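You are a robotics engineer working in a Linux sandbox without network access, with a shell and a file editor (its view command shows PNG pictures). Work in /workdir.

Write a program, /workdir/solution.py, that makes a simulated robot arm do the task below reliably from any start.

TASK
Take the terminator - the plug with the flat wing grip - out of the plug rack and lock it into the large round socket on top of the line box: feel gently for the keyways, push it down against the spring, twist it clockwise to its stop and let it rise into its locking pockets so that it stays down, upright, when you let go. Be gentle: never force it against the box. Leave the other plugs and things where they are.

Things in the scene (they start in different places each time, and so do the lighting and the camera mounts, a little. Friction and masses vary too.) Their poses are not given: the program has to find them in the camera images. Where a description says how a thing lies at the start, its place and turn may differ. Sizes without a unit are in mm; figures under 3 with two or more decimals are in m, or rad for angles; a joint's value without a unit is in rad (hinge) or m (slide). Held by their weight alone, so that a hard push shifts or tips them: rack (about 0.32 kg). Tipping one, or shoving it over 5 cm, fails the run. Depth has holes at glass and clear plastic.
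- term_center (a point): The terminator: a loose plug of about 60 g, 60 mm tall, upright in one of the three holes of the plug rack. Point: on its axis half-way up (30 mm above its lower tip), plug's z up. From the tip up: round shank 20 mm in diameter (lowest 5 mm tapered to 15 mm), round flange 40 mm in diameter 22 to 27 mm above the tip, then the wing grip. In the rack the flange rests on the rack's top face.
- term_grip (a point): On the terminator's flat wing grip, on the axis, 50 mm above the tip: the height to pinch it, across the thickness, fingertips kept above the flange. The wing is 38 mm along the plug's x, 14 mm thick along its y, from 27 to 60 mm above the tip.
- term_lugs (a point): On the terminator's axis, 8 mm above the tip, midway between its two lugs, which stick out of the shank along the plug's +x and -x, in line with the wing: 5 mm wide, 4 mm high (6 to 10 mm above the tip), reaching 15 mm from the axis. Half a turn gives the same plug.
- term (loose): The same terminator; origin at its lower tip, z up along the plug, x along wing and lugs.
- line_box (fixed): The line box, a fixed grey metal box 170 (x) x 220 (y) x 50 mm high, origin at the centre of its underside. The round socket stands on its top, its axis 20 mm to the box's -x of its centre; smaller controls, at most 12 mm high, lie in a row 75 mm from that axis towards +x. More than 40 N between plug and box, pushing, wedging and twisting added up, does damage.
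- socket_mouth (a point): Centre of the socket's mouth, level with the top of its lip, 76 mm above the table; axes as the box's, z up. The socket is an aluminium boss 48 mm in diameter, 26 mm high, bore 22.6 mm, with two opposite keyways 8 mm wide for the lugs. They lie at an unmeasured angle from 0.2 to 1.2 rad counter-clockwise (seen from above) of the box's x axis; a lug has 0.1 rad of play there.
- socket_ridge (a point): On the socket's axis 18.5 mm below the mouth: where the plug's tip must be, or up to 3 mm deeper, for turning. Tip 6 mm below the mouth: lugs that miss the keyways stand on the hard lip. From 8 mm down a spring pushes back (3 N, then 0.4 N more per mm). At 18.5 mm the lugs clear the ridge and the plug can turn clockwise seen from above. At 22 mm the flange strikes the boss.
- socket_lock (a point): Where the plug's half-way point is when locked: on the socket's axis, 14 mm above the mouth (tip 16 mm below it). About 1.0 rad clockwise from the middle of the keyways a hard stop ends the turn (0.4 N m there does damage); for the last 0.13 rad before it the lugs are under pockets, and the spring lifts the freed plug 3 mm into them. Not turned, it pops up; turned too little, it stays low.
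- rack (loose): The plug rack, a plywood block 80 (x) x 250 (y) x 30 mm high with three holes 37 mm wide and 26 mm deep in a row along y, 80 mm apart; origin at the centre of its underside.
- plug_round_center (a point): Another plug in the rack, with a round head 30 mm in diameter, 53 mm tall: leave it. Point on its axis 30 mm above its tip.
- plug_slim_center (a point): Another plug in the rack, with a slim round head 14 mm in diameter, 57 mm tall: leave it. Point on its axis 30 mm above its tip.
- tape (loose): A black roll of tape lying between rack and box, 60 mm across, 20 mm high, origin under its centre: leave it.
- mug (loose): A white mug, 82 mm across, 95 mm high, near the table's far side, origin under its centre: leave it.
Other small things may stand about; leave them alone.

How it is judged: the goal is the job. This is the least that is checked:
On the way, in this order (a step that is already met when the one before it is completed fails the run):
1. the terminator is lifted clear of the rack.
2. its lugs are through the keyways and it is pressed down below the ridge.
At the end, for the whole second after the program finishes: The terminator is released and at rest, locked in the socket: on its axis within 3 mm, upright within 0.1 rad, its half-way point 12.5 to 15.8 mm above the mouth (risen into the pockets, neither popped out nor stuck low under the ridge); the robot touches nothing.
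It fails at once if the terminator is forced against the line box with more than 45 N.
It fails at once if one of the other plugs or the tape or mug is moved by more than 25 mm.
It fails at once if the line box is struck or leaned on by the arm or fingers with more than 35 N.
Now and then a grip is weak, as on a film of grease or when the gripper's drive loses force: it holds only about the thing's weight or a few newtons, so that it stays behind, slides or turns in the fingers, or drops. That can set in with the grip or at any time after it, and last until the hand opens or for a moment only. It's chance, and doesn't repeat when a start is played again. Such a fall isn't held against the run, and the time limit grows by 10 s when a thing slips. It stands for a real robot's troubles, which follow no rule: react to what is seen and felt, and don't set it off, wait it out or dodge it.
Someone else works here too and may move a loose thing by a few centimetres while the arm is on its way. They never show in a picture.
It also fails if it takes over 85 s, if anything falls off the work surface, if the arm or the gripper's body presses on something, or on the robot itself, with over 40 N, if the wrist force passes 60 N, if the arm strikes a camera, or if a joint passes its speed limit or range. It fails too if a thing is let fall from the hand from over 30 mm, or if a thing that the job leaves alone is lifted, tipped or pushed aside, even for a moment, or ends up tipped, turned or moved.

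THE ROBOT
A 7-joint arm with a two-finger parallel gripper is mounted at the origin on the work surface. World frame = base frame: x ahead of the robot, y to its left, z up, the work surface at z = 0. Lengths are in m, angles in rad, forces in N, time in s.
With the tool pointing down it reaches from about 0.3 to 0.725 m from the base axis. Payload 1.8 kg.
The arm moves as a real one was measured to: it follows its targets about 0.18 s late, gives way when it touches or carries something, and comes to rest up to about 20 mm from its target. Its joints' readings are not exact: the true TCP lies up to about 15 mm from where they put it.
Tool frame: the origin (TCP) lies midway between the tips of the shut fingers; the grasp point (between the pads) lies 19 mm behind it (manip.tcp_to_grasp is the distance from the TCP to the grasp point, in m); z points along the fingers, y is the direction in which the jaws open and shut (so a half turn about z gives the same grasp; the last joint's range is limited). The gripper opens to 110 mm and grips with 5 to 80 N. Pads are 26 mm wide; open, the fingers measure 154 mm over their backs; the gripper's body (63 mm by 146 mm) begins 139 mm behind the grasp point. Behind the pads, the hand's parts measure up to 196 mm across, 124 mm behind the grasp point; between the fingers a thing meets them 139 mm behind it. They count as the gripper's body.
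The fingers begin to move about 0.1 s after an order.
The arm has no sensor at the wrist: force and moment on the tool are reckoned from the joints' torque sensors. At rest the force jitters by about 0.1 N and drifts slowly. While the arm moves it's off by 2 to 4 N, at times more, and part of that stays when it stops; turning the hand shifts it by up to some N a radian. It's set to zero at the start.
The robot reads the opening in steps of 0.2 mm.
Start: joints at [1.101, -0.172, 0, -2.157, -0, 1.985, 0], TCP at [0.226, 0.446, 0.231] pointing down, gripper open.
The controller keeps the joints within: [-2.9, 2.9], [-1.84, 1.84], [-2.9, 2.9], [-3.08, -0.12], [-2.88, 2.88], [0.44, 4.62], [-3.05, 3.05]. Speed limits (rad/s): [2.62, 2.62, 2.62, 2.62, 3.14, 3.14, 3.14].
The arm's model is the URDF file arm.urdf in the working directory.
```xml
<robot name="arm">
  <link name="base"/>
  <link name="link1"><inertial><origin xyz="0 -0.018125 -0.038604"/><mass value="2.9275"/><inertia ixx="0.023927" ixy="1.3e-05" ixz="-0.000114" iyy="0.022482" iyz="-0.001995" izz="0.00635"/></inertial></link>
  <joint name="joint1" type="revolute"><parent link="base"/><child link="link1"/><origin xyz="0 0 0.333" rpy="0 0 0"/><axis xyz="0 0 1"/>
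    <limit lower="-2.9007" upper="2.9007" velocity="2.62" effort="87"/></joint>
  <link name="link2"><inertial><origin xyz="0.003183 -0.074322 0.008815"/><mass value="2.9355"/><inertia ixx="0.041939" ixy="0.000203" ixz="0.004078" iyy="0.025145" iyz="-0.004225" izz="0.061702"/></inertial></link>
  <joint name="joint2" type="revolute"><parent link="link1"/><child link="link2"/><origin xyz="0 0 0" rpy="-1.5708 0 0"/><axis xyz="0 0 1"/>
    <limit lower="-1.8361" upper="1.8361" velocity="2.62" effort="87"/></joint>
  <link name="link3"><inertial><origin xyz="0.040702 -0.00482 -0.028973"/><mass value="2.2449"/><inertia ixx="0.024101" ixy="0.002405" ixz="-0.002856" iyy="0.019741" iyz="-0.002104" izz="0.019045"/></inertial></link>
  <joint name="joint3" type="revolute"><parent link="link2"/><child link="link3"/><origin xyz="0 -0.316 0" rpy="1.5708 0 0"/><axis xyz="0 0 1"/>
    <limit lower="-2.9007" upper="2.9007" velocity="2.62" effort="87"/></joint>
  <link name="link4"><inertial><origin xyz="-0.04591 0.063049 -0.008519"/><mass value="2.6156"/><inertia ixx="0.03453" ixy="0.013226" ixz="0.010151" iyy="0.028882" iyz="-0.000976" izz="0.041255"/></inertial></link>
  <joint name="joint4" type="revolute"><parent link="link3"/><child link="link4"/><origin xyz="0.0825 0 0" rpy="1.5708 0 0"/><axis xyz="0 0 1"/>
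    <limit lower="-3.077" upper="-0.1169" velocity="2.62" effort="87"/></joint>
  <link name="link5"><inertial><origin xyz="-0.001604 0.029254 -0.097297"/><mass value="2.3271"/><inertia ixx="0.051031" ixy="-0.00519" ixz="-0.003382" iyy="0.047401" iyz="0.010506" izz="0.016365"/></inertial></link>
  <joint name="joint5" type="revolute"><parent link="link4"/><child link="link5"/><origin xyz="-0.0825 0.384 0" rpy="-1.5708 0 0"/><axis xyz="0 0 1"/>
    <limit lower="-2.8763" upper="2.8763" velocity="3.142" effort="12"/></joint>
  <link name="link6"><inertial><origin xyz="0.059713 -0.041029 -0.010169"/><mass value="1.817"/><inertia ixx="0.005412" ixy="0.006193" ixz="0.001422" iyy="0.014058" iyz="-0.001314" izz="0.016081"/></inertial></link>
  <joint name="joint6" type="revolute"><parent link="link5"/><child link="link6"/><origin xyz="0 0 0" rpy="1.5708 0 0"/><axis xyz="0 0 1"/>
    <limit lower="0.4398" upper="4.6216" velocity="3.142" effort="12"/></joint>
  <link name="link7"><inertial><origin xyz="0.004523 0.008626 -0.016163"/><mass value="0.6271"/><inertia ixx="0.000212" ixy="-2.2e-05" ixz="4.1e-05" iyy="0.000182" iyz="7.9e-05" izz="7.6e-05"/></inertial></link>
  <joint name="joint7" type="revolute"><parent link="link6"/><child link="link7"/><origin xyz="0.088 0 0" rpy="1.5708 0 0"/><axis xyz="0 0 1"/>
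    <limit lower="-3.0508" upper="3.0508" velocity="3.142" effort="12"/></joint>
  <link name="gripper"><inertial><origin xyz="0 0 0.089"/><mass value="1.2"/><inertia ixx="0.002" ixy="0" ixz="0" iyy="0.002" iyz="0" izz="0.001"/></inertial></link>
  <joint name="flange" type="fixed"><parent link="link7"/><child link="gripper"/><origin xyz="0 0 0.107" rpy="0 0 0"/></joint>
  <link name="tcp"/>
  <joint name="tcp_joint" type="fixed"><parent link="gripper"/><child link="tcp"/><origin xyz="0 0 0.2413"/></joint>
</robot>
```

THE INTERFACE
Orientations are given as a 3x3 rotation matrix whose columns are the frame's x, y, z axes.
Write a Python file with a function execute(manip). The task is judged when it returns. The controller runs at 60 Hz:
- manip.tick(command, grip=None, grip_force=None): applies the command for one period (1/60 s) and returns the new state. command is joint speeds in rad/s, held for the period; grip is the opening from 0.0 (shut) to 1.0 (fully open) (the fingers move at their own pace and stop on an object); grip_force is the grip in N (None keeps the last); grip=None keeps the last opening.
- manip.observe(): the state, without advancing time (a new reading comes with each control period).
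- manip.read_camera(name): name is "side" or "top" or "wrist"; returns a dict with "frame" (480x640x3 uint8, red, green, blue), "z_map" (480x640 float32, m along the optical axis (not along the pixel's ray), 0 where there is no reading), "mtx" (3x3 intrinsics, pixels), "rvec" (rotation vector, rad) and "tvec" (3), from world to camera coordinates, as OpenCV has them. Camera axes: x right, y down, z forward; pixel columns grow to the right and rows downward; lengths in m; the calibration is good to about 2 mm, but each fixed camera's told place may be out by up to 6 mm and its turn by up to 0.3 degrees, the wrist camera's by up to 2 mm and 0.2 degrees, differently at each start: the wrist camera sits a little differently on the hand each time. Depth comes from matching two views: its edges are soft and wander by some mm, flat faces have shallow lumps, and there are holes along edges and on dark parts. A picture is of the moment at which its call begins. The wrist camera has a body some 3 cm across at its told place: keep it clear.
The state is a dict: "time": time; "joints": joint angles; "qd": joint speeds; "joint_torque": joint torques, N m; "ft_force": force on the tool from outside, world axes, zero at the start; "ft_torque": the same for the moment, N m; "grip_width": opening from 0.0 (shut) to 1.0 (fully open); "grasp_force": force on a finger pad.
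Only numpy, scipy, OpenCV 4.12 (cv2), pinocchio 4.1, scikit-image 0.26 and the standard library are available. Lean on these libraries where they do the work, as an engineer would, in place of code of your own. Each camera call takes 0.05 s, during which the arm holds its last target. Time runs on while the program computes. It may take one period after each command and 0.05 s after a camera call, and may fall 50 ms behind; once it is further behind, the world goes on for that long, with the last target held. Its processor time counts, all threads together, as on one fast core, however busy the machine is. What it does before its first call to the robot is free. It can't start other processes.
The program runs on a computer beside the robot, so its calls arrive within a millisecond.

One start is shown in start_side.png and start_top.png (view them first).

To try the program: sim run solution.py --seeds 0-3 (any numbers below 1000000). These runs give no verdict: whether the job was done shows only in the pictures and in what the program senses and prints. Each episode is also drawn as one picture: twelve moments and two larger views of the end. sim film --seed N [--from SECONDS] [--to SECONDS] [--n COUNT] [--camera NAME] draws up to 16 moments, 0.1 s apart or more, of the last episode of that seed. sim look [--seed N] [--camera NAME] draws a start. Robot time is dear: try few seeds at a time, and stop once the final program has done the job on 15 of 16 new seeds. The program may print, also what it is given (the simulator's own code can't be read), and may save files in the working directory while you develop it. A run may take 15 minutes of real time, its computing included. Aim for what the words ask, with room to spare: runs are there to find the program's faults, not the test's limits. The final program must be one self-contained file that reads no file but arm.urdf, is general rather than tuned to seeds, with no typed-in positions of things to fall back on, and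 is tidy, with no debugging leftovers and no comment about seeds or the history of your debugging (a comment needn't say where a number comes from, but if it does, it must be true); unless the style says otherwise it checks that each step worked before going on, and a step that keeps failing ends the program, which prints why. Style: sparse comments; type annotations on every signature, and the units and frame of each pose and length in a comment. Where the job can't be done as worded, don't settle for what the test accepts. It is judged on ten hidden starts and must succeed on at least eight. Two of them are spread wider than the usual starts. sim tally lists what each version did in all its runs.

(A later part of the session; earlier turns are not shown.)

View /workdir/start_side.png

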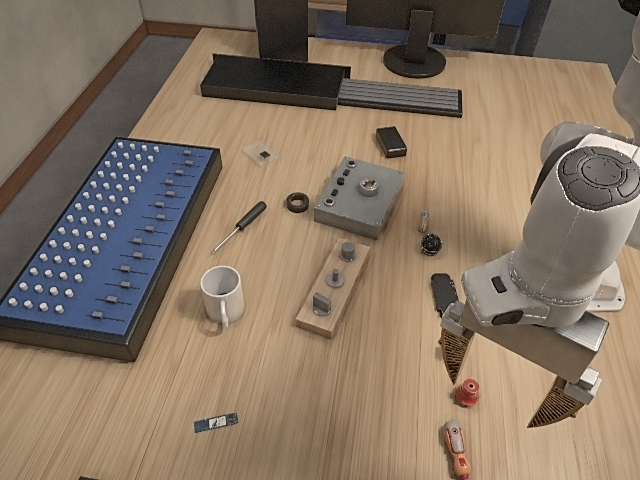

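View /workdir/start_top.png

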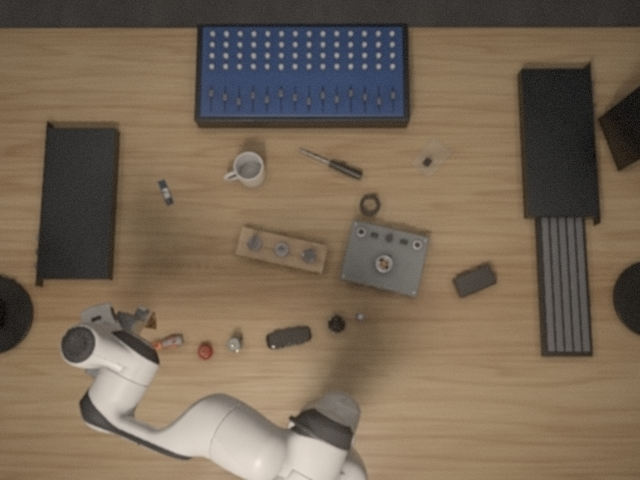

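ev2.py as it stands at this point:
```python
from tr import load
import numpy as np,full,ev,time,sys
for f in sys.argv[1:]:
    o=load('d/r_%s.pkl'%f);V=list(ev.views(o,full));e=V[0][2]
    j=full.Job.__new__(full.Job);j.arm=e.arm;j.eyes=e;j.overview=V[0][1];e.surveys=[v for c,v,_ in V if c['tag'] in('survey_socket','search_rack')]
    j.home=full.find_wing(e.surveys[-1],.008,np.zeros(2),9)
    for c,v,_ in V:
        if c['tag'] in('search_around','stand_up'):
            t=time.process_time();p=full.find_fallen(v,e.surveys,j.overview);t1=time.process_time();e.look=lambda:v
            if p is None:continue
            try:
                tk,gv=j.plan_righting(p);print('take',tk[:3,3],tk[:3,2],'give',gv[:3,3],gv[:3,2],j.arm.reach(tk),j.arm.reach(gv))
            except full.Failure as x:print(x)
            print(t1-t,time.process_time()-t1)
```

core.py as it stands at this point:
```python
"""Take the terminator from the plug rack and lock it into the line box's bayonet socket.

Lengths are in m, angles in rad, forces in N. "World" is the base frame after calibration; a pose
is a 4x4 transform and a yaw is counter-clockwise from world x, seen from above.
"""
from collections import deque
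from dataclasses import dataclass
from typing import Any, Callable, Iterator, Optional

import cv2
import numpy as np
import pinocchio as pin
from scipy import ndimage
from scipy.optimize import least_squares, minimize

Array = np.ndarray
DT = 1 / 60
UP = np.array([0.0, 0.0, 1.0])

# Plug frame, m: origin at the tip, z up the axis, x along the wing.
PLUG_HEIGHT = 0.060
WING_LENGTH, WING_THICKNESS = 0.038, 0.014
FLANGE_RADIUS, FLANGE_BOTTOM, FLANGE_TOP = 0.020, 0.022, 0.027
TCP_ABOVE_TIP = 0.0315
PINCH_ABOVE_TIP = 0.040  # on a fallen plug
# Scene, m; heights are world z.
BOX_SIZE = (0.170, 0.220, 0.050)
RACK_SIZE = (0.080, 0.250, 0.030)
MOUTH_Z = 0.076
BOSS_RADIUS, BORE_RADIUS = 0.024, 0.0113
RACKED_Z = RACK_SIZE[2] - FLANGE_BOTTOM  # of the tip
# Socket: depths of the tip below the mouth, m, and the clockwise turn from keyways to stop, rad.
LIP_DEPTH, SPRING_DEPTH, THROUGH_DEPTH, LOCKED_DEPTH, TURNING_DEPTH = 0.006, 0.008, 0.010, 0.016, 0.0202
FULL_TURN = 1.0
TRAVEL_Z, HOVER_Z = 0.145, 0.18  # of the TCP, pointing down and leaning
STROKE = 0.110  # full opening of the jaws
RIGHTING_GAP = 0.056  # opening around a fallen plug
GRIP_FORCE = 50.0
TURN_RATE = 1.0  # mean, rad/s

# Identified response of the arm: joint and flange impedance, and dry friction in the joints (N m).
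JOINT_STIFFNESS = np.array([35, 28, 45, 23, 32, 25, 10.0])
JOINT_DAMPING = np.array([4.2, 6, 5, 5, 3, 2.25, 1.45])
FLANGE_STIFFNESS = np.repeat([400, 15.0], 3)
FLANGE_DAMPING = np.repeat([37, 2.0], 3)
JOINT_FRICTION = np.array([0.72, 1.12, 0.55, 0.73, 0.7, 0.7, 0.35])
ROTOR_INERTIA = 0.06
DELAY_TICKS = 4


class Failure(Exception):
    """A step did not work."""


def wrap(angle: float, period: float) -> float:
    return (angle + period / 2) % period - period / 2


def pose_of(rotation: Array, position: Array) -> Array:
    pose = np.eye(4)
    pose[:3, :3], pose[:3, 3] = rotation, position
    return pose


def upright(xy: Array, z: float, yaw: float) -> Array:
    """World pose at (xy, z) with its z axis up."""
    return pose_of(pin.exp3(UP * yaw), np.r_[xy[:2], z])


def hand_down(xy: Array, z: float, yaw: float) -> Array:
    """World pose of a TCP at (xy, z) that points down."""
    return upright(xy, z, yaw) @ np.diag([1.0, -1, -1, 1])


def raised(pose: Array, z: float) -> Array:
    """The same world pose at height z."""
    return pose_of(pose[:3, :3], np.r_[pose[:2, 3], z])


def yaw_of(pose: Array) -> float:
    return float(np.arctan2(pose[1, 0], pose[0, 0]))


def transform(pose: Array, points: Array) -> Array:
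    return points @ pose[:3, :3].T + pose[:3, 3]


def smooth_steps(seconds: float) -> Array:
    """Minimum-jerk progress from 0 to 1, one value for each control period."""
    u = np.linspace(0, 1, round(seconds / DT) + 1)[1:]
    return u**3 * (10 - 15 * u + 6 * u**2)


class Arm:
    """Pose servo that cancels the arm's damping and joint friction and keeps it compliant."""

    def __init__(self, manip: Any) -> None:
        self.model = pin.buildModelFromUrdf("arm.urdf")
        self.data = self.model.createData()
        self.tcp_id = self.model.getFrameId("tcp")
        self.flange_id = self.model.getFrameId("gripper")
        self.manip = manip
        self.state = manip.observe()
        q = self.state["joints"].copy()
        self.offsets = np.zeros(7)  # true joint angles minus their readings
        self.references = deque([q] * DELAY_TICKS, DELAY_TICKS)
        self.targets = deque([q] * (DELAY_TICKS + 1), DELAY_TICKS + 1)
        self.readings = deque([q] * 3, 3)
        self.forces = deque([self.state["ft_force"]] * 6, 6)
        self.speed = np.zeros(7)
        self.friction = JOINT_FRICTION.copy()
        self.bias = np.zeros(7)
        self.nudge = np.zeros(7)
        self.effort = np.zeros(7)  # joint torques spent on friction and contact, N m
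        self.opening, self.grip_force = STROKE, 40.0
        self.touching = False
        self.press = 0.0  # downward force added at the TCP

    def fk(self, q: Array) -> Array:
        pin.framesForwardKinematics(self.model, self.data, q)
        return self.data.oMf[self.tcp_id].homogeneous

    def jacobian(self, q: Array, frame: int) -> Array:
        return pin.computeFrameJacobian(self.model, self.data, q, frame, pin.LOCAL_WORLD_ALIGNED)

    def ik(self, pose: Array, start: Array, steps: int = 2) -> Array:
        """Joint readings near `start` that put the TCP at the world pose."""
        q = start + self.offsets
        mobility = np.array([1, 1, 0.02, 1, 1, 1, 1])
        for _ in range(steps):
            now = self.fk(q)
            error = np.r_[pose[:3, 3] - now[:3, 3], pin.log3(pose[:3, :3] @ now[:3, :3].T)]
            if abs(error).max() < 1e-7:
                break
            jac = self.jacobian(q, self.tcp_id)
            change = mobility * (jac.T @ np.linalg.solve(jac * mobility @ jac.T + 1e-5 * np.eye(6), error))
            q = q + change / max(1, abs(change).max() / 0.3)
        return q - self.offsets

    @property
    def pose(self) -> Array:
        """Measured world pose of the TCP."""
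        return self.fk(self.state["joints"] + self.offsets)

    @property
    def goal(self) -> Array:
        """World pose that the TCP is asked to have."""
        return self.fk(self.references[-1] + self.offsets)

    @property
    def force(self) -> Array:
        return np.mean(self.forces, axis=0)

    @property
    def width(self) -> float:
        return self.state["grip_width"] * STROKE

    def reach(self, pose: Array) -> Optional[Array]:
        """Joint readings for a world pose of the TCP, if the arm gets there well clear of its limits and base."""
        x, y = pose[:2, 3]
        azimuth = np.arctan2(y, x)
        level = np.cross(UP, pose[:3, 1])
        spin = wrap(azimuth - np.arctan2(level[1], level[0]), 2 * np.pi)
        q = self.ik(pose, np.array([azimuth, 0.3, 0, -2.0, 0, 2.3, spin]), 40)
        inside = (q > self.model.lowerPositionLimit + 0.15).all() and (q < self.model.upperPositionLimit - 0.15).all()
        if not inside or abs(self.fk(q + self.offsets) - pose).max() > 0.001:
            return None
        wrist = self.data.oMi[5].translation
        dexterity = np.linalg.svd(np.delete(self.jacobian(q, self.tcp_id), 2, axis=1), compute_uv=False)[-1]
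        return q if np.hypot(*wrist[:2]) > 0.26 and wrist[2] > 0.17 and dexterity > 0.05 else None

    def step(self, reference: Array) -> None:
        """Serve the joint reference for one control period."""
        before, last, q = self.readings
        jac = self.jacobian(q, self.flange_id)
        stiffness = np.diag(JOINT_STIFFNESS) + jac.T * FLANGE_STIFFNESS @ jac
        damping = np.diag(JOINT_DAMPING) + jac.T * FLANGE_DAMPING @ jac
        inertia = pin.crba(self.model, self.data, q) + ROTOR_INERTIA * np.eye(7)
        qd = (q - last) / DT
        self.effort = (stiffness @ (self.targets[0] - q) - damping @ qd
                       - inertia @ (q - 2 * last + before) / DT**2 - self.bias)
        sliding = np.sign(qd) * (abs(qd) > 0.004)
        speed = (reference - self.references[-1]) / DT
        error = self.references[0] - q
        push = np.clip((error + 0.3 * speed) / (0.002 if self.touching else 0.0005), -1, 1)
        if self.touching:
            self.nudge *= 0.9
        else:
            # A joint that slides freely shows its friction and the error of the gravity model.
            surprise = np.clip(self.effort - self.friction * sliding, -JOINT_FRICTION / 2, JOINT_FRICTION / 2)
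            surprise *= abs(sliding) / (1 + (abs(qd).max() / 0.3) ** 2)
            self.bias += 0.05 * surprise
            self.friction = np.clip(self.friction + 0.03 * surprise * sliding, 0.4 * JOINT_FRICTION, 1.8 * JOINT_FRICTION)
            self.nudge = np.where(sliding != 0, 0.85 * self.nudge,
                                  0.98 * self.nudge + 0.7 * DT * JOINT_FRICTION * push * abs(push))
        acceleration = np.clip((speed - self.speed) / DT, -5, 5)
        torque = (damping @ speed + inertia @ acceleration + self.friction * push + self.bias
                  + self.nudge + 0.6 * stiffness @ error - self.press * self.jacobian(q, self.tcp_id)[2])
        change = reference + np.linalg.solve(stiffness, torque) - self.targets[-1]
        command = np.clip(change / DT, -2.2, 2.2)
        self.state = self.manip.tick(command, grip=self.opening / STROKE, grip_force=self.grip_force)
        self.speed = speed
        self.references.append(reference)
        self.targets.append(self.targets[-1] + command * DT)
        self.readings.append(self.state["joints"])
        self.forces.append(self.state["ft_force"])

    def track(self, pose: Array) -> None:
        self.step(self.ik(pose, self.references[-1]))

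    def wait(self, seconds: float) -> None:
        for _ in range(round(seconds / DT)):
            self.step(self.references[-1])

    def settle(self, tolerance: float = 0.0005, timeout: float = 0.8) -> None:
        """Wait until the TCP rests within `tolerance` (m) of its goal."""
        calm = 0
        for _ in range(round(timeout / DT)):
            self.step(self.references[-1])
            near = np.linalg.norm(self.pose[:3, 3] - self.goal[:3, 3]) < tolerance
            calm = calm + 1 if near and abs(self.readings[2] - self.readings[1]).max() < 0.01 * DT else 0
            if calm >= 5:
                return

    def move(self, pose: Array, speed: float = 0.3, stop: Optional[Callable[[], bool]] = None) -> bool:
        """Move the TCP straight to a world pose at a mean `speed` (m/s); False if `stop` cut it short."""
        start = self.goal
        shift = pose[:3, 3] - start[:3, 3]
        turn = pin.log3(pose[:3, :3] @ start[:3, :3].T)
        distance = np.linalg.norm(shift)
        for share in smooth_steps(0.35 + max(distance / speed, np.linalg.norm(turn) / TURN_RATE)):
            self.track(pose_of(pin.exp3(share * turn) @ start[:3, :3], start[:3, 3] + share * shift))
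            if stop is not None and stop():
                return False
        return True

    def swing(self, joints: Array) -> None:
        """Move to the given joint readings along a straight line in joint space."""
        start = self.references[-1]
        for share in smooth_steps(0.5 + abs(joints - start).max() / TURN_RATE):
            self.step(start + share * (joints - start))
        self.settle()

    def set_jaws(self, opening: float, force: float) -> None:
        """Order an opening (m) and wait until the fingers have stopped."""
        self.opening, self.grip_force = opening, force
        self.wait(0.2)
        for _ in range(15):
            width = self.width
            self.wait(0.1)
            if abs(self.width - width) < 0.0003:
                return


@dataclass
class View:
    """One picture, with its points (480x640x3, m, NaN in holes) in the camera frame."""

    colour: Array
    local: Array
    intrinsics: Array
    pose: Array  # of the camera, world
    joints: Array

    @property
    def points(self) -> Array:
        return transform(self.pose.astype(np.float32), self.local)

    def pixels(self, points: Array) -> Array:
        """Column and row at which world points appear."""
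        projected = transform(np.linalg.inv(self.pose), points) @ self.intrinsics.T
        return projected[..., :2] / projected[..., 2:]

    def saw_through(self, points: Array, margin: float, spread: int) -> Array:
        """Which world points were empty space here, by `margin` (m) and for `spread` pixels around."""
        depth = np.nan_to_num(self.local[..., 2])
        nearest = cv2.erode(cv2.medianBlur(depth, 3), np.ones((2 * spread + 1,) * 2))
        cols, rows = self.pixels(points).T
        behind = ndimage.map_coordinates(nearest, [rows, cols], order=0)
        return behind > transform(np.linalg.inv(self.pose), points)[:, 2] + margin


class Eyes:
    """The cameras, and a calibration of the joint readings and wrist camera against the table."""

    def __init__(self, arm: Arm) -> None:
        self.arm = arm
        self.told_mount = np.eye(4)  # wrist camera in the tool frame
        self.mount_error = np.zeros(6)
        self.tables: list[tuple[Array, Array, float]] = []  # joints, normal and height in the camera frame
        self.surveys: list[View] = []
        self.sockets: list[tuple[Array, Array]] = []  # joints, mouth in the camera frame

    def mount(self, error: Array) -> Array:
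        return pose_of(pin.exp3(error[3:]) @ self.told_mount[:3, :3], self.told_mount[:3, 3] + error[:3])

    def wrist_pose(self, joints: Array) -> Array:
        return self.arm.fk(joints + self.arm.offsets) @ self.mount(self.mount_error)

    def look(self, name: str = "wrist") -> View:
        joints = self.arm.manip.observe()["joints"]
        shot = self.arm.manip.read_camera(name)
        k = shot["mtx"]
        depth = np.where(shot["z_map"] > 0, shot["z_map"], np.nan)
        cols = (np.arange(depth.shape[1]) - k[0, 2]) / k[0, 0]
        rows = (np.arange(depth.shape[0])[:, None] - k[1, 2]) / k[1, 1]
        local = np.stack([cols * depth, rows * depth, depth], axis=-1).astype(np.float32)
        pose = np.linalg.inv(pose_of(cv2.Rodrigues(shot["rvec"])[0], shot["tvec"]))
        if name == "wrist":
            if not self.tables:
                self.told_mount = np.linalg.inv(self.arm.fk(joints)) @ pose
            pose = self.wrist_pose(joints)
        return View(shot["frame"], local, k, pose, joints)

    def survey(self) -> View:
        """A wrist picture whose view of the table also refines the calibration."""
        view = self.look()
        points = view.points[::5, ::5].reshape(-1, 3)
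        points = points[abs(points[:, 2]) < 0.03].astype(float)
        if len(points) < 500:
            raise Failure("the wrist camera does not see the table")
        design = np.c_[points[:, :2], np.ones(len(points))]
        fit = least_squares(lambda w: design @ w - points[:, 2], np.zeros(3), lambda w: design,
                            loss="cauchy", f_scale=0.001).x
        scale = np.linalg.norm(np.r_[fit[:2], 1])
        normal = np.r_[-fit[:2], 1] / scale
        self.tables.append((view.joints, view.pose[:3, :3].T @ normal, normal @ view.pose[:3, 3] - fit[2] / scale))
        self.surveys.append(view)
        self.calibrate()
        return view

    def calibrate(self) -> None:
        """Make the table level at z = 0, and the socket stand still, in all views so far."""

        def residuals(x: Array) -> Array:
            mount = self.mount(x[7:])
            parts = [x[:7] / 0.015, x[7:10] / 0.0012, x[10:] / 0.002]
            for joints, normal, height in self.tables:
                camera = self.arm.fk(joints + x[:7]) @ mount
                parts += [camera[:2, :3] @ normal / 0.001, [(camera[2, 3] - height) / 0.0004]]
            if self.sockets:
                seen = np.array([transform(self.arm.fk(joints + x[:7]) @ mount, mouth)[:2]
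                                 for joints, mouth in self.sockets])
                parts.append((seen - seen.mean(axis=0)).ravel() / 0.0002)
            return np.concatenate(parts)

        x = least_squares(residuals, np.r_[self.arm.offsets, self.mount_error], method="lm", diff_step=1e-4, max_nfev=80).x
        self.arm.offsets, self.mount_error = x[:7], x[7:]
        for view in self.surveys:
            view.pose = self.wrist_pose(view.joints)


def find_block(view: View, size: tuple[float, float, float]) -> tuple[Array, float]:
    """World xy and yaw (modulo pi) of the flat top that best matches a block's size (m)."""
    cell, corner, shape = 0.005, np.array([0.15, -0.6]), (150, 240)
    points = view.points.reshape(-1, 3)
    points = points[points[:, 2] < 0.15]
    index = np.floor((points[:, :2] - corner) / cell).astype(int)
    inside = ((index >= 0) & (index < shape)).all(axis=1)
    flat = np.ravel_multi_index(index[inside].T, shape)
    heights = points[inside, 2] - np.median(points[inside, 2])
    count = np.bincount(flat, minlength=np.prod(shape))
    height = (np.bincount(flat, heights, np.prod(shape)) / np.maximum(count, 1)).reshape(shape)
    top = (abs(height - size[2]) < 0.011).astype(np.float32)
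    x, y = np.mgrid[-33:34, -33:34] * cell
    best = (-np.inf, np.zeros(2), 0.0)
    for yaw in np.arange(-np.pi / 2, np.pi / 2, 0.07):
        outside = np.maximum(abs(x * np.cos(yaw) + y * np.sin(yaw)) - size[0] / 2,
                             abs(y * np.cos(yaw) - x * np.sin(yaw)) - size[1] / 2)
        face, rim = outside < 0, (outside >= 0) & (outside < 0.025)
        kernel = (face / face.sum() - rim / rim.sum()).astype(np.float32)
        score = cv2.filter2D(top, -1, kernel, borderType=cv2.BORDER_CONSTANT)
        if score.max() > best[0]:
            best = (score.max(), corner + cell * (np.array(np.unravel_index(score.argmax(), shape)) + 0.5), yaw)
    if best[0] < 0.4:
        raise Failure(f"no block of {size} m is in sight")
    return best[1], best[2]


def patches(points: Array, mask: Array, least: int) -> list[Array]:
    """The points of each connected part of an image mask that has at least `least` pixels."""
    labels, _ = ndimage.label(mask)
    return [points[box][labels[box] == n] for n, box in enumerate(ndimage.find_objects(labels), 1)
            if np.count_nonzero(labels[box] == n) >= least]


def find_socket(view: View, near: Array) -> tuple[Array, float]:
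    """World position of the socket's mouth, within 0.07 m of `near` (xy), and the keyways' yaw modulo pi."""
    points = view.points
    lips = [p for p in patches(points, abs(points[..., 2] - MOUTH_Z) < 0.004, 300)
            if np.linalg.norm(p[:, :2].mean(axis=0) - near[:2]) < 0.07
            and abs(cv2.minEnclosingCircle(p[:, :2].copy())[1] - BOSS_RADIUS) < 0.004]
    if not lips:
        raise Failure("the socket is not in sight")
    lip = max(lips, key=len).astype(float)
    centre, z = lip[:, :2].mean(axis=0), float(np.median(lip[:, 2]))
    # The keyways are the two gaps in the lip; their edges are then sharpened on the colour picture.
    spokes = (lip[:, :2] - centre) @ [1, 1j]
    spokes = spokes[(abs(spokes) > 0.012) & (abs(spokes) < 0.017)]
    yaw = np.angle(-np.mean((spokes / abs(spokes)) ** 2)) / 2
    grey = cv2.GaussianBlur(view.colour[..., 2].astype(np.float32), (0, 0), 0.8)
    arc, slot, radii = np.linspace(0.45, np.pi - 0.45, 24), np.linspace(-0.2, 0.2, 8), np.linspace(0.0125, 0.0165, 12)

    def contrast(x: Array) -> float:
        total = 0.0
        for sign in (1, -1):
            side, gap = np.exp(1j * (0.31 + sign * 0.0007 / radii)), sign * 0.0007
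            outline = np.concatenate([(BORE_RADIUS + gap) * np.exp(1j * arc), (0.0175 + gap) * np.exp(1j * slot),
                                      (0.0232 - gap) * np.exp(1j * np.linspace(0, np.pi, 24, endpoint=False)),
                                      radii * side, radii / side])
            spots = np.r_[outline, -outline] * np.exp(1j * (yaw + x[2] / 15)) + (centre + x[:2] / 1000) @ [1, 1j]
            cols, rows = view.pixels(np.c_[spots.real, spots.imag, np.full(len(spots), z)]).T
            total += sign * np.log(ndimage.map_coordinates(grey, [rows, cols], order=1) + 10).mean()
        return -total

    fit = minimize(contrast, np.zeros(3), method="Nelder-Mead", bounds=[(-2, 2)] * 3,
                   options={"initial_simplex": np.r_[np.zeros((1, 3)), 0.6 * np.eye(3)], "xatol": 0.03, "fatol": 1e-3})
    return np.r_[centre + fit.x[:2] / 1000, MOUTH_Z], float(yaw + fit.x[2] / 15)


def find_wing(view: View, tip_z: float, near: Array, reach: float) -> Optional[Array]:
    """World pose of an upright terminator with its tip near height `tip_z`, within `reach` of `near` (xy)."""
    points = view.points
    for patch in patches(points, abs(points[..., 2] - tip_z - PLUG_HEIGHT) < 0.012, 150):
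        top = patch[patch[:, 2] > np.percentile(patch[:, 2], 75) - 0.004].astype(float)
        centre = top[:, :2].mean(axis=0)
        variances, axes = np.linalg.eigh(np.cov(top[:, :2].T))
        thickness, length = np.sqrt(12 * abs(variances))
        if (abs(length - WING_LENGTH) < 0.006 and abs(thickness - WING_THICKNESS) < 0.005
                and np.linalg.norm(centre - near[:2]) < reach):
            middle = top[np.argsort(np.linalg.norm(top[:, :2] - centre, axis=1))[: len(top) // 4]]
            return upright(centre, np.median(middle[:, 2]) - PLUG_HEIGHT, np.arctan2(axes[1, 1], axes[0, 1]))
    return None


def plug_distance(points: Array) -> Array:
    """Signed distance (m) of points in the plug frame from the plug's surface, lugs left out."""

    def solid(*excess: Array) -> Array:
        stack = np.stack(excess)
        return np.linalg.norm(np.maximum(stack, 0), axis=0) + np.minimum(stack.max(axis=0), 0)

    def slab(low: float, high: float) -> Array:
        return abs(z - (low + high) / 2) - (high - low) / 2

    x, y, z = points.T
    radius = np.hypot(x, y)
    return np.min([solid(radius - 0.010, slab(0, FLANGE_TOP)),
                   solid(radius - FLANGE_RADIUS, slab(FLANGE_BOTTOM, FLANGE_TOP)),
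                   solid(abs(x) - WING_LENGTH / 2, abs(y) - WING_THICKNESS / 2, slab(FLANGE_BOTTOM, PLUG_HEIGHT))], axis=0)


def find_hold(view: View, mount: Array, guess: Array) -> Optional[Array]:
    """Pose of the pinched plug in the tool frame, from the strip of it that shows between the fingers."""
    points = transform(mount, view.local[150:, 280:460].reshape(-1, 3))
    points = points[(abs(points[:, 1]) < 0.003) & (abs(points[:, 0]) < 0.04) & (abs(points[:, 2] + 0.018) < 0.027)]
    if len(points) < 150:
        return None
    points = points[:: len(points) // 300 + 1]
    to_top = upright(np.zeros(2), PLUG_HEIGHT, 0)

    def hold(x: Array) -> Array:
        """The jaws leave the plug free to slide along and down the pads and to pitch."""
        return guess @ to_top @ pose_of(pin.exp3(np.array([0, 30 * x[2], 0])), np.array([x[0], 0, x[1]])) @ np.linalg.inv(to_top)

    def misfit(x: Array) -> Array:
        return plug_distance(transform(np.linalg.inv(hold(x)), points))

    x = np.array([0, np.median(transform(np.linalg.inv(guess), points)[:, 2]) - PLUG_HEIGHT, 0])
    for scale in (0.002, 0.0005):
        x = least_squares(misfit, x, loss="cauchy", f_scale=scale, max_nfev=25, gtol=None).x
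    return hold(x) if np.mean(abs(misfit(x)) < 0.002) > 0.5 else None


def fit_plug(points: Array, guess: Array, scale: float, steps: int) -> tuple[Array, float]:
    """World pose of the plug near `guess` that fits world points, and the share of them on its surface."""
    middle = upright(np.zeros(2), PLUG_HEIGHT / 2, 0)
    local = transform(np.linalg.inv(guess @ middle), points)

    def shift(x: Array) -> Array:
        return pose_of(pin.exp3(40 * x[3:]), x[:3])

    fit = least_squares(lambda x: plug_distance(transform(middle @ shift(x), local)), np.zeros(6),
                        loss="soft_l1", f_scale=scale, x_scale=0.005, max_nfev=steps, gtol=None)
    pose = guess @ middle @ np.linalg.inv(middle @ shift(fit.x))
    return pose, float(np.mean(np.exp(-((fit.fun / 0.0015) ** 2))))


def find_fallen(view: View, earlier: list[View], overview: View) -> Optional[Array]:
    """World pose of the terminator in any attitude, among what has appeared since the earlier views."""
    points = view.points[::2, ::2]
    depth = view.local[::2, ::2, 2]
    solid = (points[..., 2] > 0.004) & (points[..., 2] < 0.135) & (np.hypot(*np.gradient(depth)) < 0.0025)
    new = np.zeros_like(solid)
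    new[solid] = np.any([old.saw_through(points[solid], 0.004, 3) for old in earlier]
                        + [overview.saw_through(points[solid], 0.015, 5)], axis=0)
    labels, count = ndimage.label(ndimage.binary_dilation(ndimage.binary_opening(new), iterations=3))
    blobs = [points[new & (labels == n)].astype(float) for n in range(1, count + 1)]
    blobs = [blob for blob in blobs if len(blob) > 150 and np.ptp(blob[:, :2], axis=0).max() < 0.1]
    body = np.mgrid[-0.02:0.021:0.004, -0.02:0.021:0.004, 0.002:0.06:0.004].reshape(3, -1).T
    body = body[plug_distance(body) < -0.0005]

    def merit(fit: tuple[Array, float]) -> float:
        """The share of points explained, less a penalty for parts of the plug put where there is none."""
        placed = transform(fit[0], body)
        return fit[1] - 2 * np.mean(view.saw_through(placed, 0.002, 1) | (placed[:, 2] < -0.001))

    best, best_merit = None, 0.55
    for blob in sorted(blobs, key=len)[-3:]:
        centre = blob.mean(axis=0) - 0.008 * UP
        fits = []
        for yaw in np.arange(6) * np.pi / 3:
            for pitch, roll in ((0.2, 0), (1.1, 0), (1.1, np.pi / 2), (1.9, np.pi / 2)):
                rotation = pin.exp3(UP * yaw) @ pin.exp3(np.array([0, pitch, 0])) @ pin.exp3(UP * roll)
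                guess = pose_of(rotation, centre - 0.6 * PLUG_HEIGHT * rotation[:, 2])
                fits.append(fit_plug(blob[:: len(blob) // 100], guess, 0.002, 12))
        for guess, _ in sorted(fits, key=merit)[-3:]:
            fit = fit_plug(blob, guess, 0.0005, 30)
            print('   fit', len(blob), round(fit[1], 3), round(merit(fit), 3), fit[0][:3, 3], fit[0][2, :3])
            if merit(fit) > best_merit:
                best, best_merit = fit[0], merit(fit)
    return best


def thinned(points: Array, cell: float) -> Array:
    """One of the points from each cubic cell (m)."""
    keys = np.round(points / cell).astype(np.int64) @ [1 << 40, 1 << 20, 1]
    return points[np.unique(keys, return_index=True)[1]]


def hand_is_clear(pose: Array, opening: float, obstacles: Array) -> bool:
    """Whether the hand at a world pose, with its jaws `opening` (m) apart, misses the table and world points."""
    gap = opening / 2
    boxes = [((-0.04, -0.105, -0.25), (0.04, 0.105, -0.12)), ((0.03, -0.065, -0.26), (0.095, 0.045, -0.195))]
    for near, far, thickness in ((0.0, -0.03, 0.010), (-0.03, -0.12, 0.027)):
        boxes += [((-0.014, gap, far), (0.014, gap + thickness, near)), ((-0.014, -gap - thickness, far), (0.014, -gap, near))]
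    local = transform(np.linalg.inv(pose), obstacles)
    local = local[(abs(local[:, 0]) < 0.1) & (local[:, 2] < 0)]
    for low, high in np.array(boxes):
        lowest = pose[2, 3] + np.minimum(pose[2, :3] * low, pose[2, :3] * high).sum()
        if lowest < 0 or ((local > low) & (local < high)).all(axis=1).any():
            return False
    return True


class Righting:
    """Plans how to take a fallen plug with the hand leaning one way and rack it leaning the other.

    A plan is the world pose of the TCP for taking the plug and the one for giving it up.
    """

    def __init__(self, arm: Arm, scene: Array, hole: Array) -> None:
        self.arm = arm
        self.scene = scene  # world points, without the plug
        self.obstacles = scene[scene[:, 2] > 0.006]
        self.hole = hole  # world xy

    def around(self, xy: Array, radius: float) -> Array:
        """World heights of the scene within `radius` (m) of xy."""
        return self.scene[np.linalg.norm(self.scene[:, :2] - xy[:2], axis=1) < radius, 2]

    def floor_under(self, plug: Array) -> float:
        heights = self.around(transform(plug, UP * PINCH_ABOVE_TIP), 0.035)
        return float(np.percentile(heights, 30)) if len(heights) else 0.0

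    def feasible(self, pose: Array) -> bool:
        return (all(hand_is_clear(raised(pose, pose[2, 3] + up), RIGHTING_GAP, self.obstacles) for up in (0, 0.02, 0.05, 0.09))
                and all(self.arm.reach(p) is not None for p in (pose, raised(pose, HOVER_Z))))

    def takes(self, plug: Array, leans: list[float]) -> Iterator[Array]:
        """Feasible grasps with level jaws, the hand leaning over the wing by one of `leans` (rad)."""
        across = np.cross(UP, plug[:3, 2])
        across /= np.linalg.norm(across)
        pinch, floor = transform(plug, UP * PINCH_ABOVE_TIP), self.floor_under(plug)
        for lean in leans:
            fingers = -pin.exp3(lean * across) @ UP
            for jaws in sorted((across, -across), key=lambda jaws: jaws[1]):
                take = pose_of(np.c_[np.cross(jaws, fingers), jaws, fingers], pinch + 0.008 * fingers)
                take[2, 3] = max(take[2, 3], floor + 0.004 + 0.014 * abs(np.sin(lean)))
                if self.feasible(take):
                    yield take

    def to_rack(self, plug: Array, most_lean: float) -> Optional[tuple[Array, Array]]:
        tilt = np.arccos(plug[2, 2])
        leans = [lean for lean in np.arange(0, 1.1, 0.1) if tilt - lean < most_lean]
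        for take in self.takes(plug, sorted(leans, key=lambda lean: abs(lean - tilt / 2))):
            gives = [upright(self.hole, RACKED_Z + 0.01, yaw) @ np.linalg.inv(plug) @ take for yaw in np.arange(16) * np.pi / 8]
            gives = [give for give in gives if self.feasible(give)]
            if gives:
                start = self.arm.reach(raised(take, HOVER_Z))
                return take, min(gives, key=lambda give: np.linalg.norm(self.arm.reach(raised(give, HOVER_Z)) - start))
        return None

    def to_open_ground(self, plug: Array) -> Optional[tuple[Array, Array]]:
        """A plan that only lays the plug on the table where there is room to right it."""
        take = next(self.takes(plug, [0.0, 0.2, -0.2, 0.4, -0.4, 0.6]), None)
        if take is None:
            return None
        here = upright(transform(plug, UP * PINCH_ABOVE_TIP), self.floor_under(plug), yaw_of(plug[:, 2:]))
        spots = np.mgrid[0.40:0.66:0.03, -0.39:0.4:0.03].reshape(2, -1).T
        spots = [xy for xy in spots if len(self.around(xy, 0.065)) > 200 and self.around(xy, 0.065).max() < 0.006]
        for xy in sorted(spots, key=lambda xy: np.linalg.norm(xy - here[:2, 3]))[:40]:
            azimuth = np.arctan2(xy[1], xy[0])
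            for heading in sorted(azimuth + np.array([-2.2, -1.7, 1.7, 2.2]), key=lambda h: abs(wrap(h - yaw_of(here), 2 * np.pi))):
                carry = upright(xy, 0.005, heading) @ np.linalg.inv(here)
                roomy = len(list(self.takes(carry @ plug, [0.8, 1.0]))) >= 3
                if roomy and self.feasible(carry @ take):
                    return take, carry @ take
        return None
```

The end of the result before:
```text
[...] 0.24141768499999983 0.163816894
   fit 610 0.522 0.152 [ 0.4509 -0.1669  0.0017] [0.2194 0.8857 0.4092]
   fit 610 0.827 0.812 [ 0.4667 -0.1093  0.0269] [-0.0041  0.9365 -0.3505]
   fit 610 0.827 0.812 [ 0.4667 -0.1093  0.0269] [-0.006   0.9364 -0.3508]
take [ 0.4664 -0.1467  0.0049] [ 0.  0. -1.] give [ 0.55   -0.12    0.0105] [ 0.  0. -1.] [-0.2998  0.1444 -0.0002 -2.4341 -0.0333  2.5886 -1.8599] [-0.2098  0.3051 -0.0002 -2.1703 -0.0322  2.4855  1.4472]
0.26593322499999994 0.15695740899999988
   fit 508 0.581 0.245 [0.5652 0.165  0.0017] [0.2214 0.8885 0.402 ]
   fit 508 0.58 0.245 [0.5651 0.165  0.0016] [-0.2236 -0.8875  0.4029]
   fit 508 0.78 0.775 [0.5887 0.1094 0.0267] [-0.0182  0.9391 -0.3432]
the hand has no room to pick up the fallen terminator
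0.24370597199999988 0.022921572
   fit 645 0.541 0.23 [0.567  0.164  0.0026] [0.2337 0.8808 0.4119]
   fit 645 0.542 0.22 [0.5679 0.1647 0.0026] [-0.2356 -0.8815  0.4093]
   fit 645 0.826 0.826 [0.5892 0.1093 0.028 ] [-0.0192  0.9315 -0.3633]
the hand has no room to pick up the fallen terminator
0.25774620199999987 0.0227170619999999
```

```bash
cd /workdir; python3 - <<'E'
def rep(a,b):
    global s
    assert a in s,a
    s=s.replace(a,b)
s=open('core.py').read()
rep('((0.0, -0.03, 0.010), (-0.03, -0.12, 0.027))','((0.0, -0.025, 0.008), (-0.025, -0.055, 0.016), (-0.055, -0.12, 0.027))')
rep('RIGHTING_GAP = 0.056','RIGHTING_GAP = 0.050')
rep('len(blob) > 150','len(blob) > 220');rep('None, 0.55','None, 0.6')
rep('''        for guess, _ in sorted(fits, key=merit)[-3:]:
            fit = fit_plug(blob, guess, 0.0005, 30)
''','''        for (guess, _), slide in product(sorted(fits, key=merit)[-2:], (-0.004, 0, 0.004)):
            fit = fit_plug(blob, guess @ upright(np.zeros(2), slide, 0), 0.0005, 25)
''')
rep('from typing','from itertools import product\nfrom typing')
rep('''leans: list[float]) -> Iterator[Array]:
        """Feasible grasps with level jaws, the hand leaning over the wing by one of `leans` (rad)."""''','''leans: list[float], height: float = PINCH_ABOVE_TIP) -> Iterator[Array]:
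        """Feasible grasps at `height` (m) from the tip, leaning over the wing by one of `leans` (rad)."""''')
rep('''transform(plug, UP * PINCH_ABOVE_TIP), self.floor_under(plug)
''','''transform(plug, UP * height), self.floor_under(plug)
''')
rep('''        take = next(self.takes(plug, [0.0, 0.2, -0.2, 0.4, -0.4, 0.6]), None)
''','''        take = next((take for height in (PINCH_ABOVE_TIP, 0.032, FLANGE_BOTTOM)
                     for take in self.takes(plug, [0.0, -0.2, 0.2, -0.4, 0.4], height)), None)
''')
open('core.py','w').write(s)
E
cat core.py job.py > full.py;OMP_NUM_THREADS=1 python3 ev2.py 24921096670 24920952586 24920952587 | grep -v 'fit.* -0.[0-9]* \['
```

```text
   fit 412 0.743 0.602 [ 0.5089 -0.0981  0.0283] [ 0.0095  0.9435 -0.3314]
   fit 412 0.843 0.819 [ 0.5051 -0.0957  0.0271] [ 0.0163  0.9407 -0.3388]
   fit 412 0.843 0.819 [ 0.5051 -0.0957  0.0271] [ 0.0159  0.9407 -0.3387]
   fit 412 0.743 0.602 [ 0.5089 -0.0981  0.0283] [ 0.0095  0.9434 -0.3314]
   fit 412 0.743 0.602 [ 0.5089 -0.0981  0.0283] [ 0.0095  0.9434 -0.3314]
   fit 412 0.843 0.819 [ 0.5051 -0.0957  0.0271] [ 0.0159  0.9407 -0.3387]
the hand has no room to pick up the fallen terminator
0.49413577000000003 0.03274548499999996
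   fit 612 0.767 0.66 [ 0.5077 -0.0979  0.0284] [-0.007   0.9411 -0.338 ]
   fit 612 0.767 0.66 [ 0.5075 -0.098   0.0283] [-0.0107  0.9411 -0.338 ]
   fit 612 0.823 0.813 [ 0.5039 -0.0961  0.0272] [-0.0072  0.938  -0.3466]
   fit 612 0.767 0.66 [ 0.5077 -0.0979  0.0284] [-0.007   0.9411 -0.338 ]
   fit 612 0.767 0.66 [ 0.5075 -0.098   0.0283] [-0.0107  0.9411 -0.338 ]
   fit 612 0.823 0.813 [ 0.5039 -0.0961  0.0272] [-0.0072  0.938  -0.3466]
take [ 0.4826 -0.0856  0.0122] [-0.3493  0.1722 -0.9211] give [0.5313 0.1721 0.0177] [-0.3196  0.2226 -0.9211] [-0.2333  0.4475 -0.     -1.9132  0.0598  1.9786  0.1854] [ 0.1601  0.5176  0.0012 -1.7969  0.2675  2.0127  0.6135]
0.24999127799999998 0.19133211300000008
   fit 434 0.787 0.597 [ 0.4672 -0.1048  0.0284] [-0.0079  0.9395 -0.3425]
   fit 434 0.787 0.597 [ 0.4672 -0.1048  0.0284] [-0.0079  0.9395 -0.3425]
   fit 434 0.817 0.792 [ 0.4667 -0.1093  0.027 ] [-0.0042  0.9372 -0.3487]
   fit 434 0.787 0.597 [ 0.4672 -0.1048  0.0284] [-0.0079  0.9395 -0.3425]
   fit 434 0.787 0.597 [ 0.4672 -0.1048  0.0284] [-0.0079  0.9395 -0.3425]
   fit 434 0.817 0.792 [ 0.4667 -0.1093  0.027 ] [-0.0042  0.9372 -0.3487]
take [ 0.4632 -0.1466  0.005 ] [ 0.  0. -1.] give [ 0.55   -0.12    0.0106] [ 0.  0. -1.] [-0.3015  0.1368 -0.0002 -2.4444 -0.0333  2.5914 -1.7786] [-0.2098  0.3049 -0.0002 -2.1702 -0.0322  2.4852  0.9472]
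0.23898421599999997 0.14776485699999986
   fit 610 0.781 0.683 [ 0.4656 -0.1063  0.0278] [ 0.0167  0.9387 -0.3443]
   fit 610 0.827 0.812 [ 0.4667 -0.1093  0.0269] [-0.0041  0.9365 -0.3505]
   fit 610 0.827 0.812 [ 0.4667 -0.1093  0.0269] [-0.0041  0.9365 -0.3505]
   fit 610 0.781 0.683 [ 0.4656 -0.1063  0.0278] [ 0.0167  0.9387 -0.3443]
   fit 610 0.827 0.812 [ 0.4667 -0.1093  0.0269] [-0.006   0.9364 -0.3508]
   fit 610 0.827 0.812 [ 0.4667 -0.1093  0.0269] [-0.006   0.9364 -0.3508]
take [ 0.4664 -0.1467  0.0049] [ 0.  0. -1.] give [ 0.55   -0.12    0.0105] [ 0.  0. -1.] [-0.2998  0.1444 -0.0002 -2.4341 -0.0333  2.5886 -1.8599] [-0.2098  0.3051 -0.0002 -2.1703 -0.0322  2.4855  1.4472]
0.2670037139999999 0.14884231600000009
   fit 508 0.58 0.245 [0.5651 0.165  0.0016] [-0.2236 -0.8875  0.4029]
   fit 508 0.58 0.245 [0.5651 0.165  0.0016] [-0.2236 -0.8875  0.4029]
   fit 508 0.579 0.253 [0.5654 0.1643 0.0021] [-0.2211 -0.8894  0.4001]
   fit 508 0.767 0.742 [0.5898 0.1068 0.0275] [-0.0334  0.9406 -0.3377]
   fit 508 0.78 0.775 [0.5887 0.1094 0.0267] [-0.0182  0.9391 -0.3432]
   fit 508 0.78 0.775 [0.5887 0.1094 0.0267] [-0.0182  0.9391 -0.3432]
take [0.5701 0.1349 0.0079] [-0.1169  0.1606 -0.9801] give [0.6402 0.0659 0.0134] [-0.0071 -0.1985 -0.9801] [ 0.1483  0.4298  0.0013 -1.9619  0.2006  2.2948  0.9392] [ 0.1868  0.5328 -0.0021 -1.7852 -0.2868  2.2675 -1.1711]
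0.25836383100000004 0.18682770599999987
   fit 645 0.542 0.22 [0.5679 0.1647 0.0026] [-0.2356 -0.8815  0.4093]
   fit 645 0.542 0.22 [0.5679 0.1647 0.0026] [-0.2356 -0.8815  0.4093]
   fit 645 0.542 0.23 [0.5671 0.1639 0.0027] [-0.2341 -0.881   0.4111]
   fit 645 0.774 0.677 [0.5921 0.1065 0.0291] [-0.0113  0.9352 -0.354 ]
   fit 645 0.826 0.826 [0.5892 0.1093 0.028 ] [-0.0192  0.9315 -0.3633]
   fit 645 0.826 0.826 [0.5892 0.1094 0.028 ] [-0.0193  0.9314 -0.3634]
take [0.5705 0.1326 0.0084] [ 0.  0. -1.] give [0.6403 0.0674 0.0137] [ 0.  0. -1.] [ 0.2277  0.3574 -0.0004 -2.0896 -0.0343  2.457   1.1333] [ 0.1044  0.494  -0.0004 -1.8487 -0.0343  2.3526 -1.4188]
0.28686535899999965 0.20131631600000022
```

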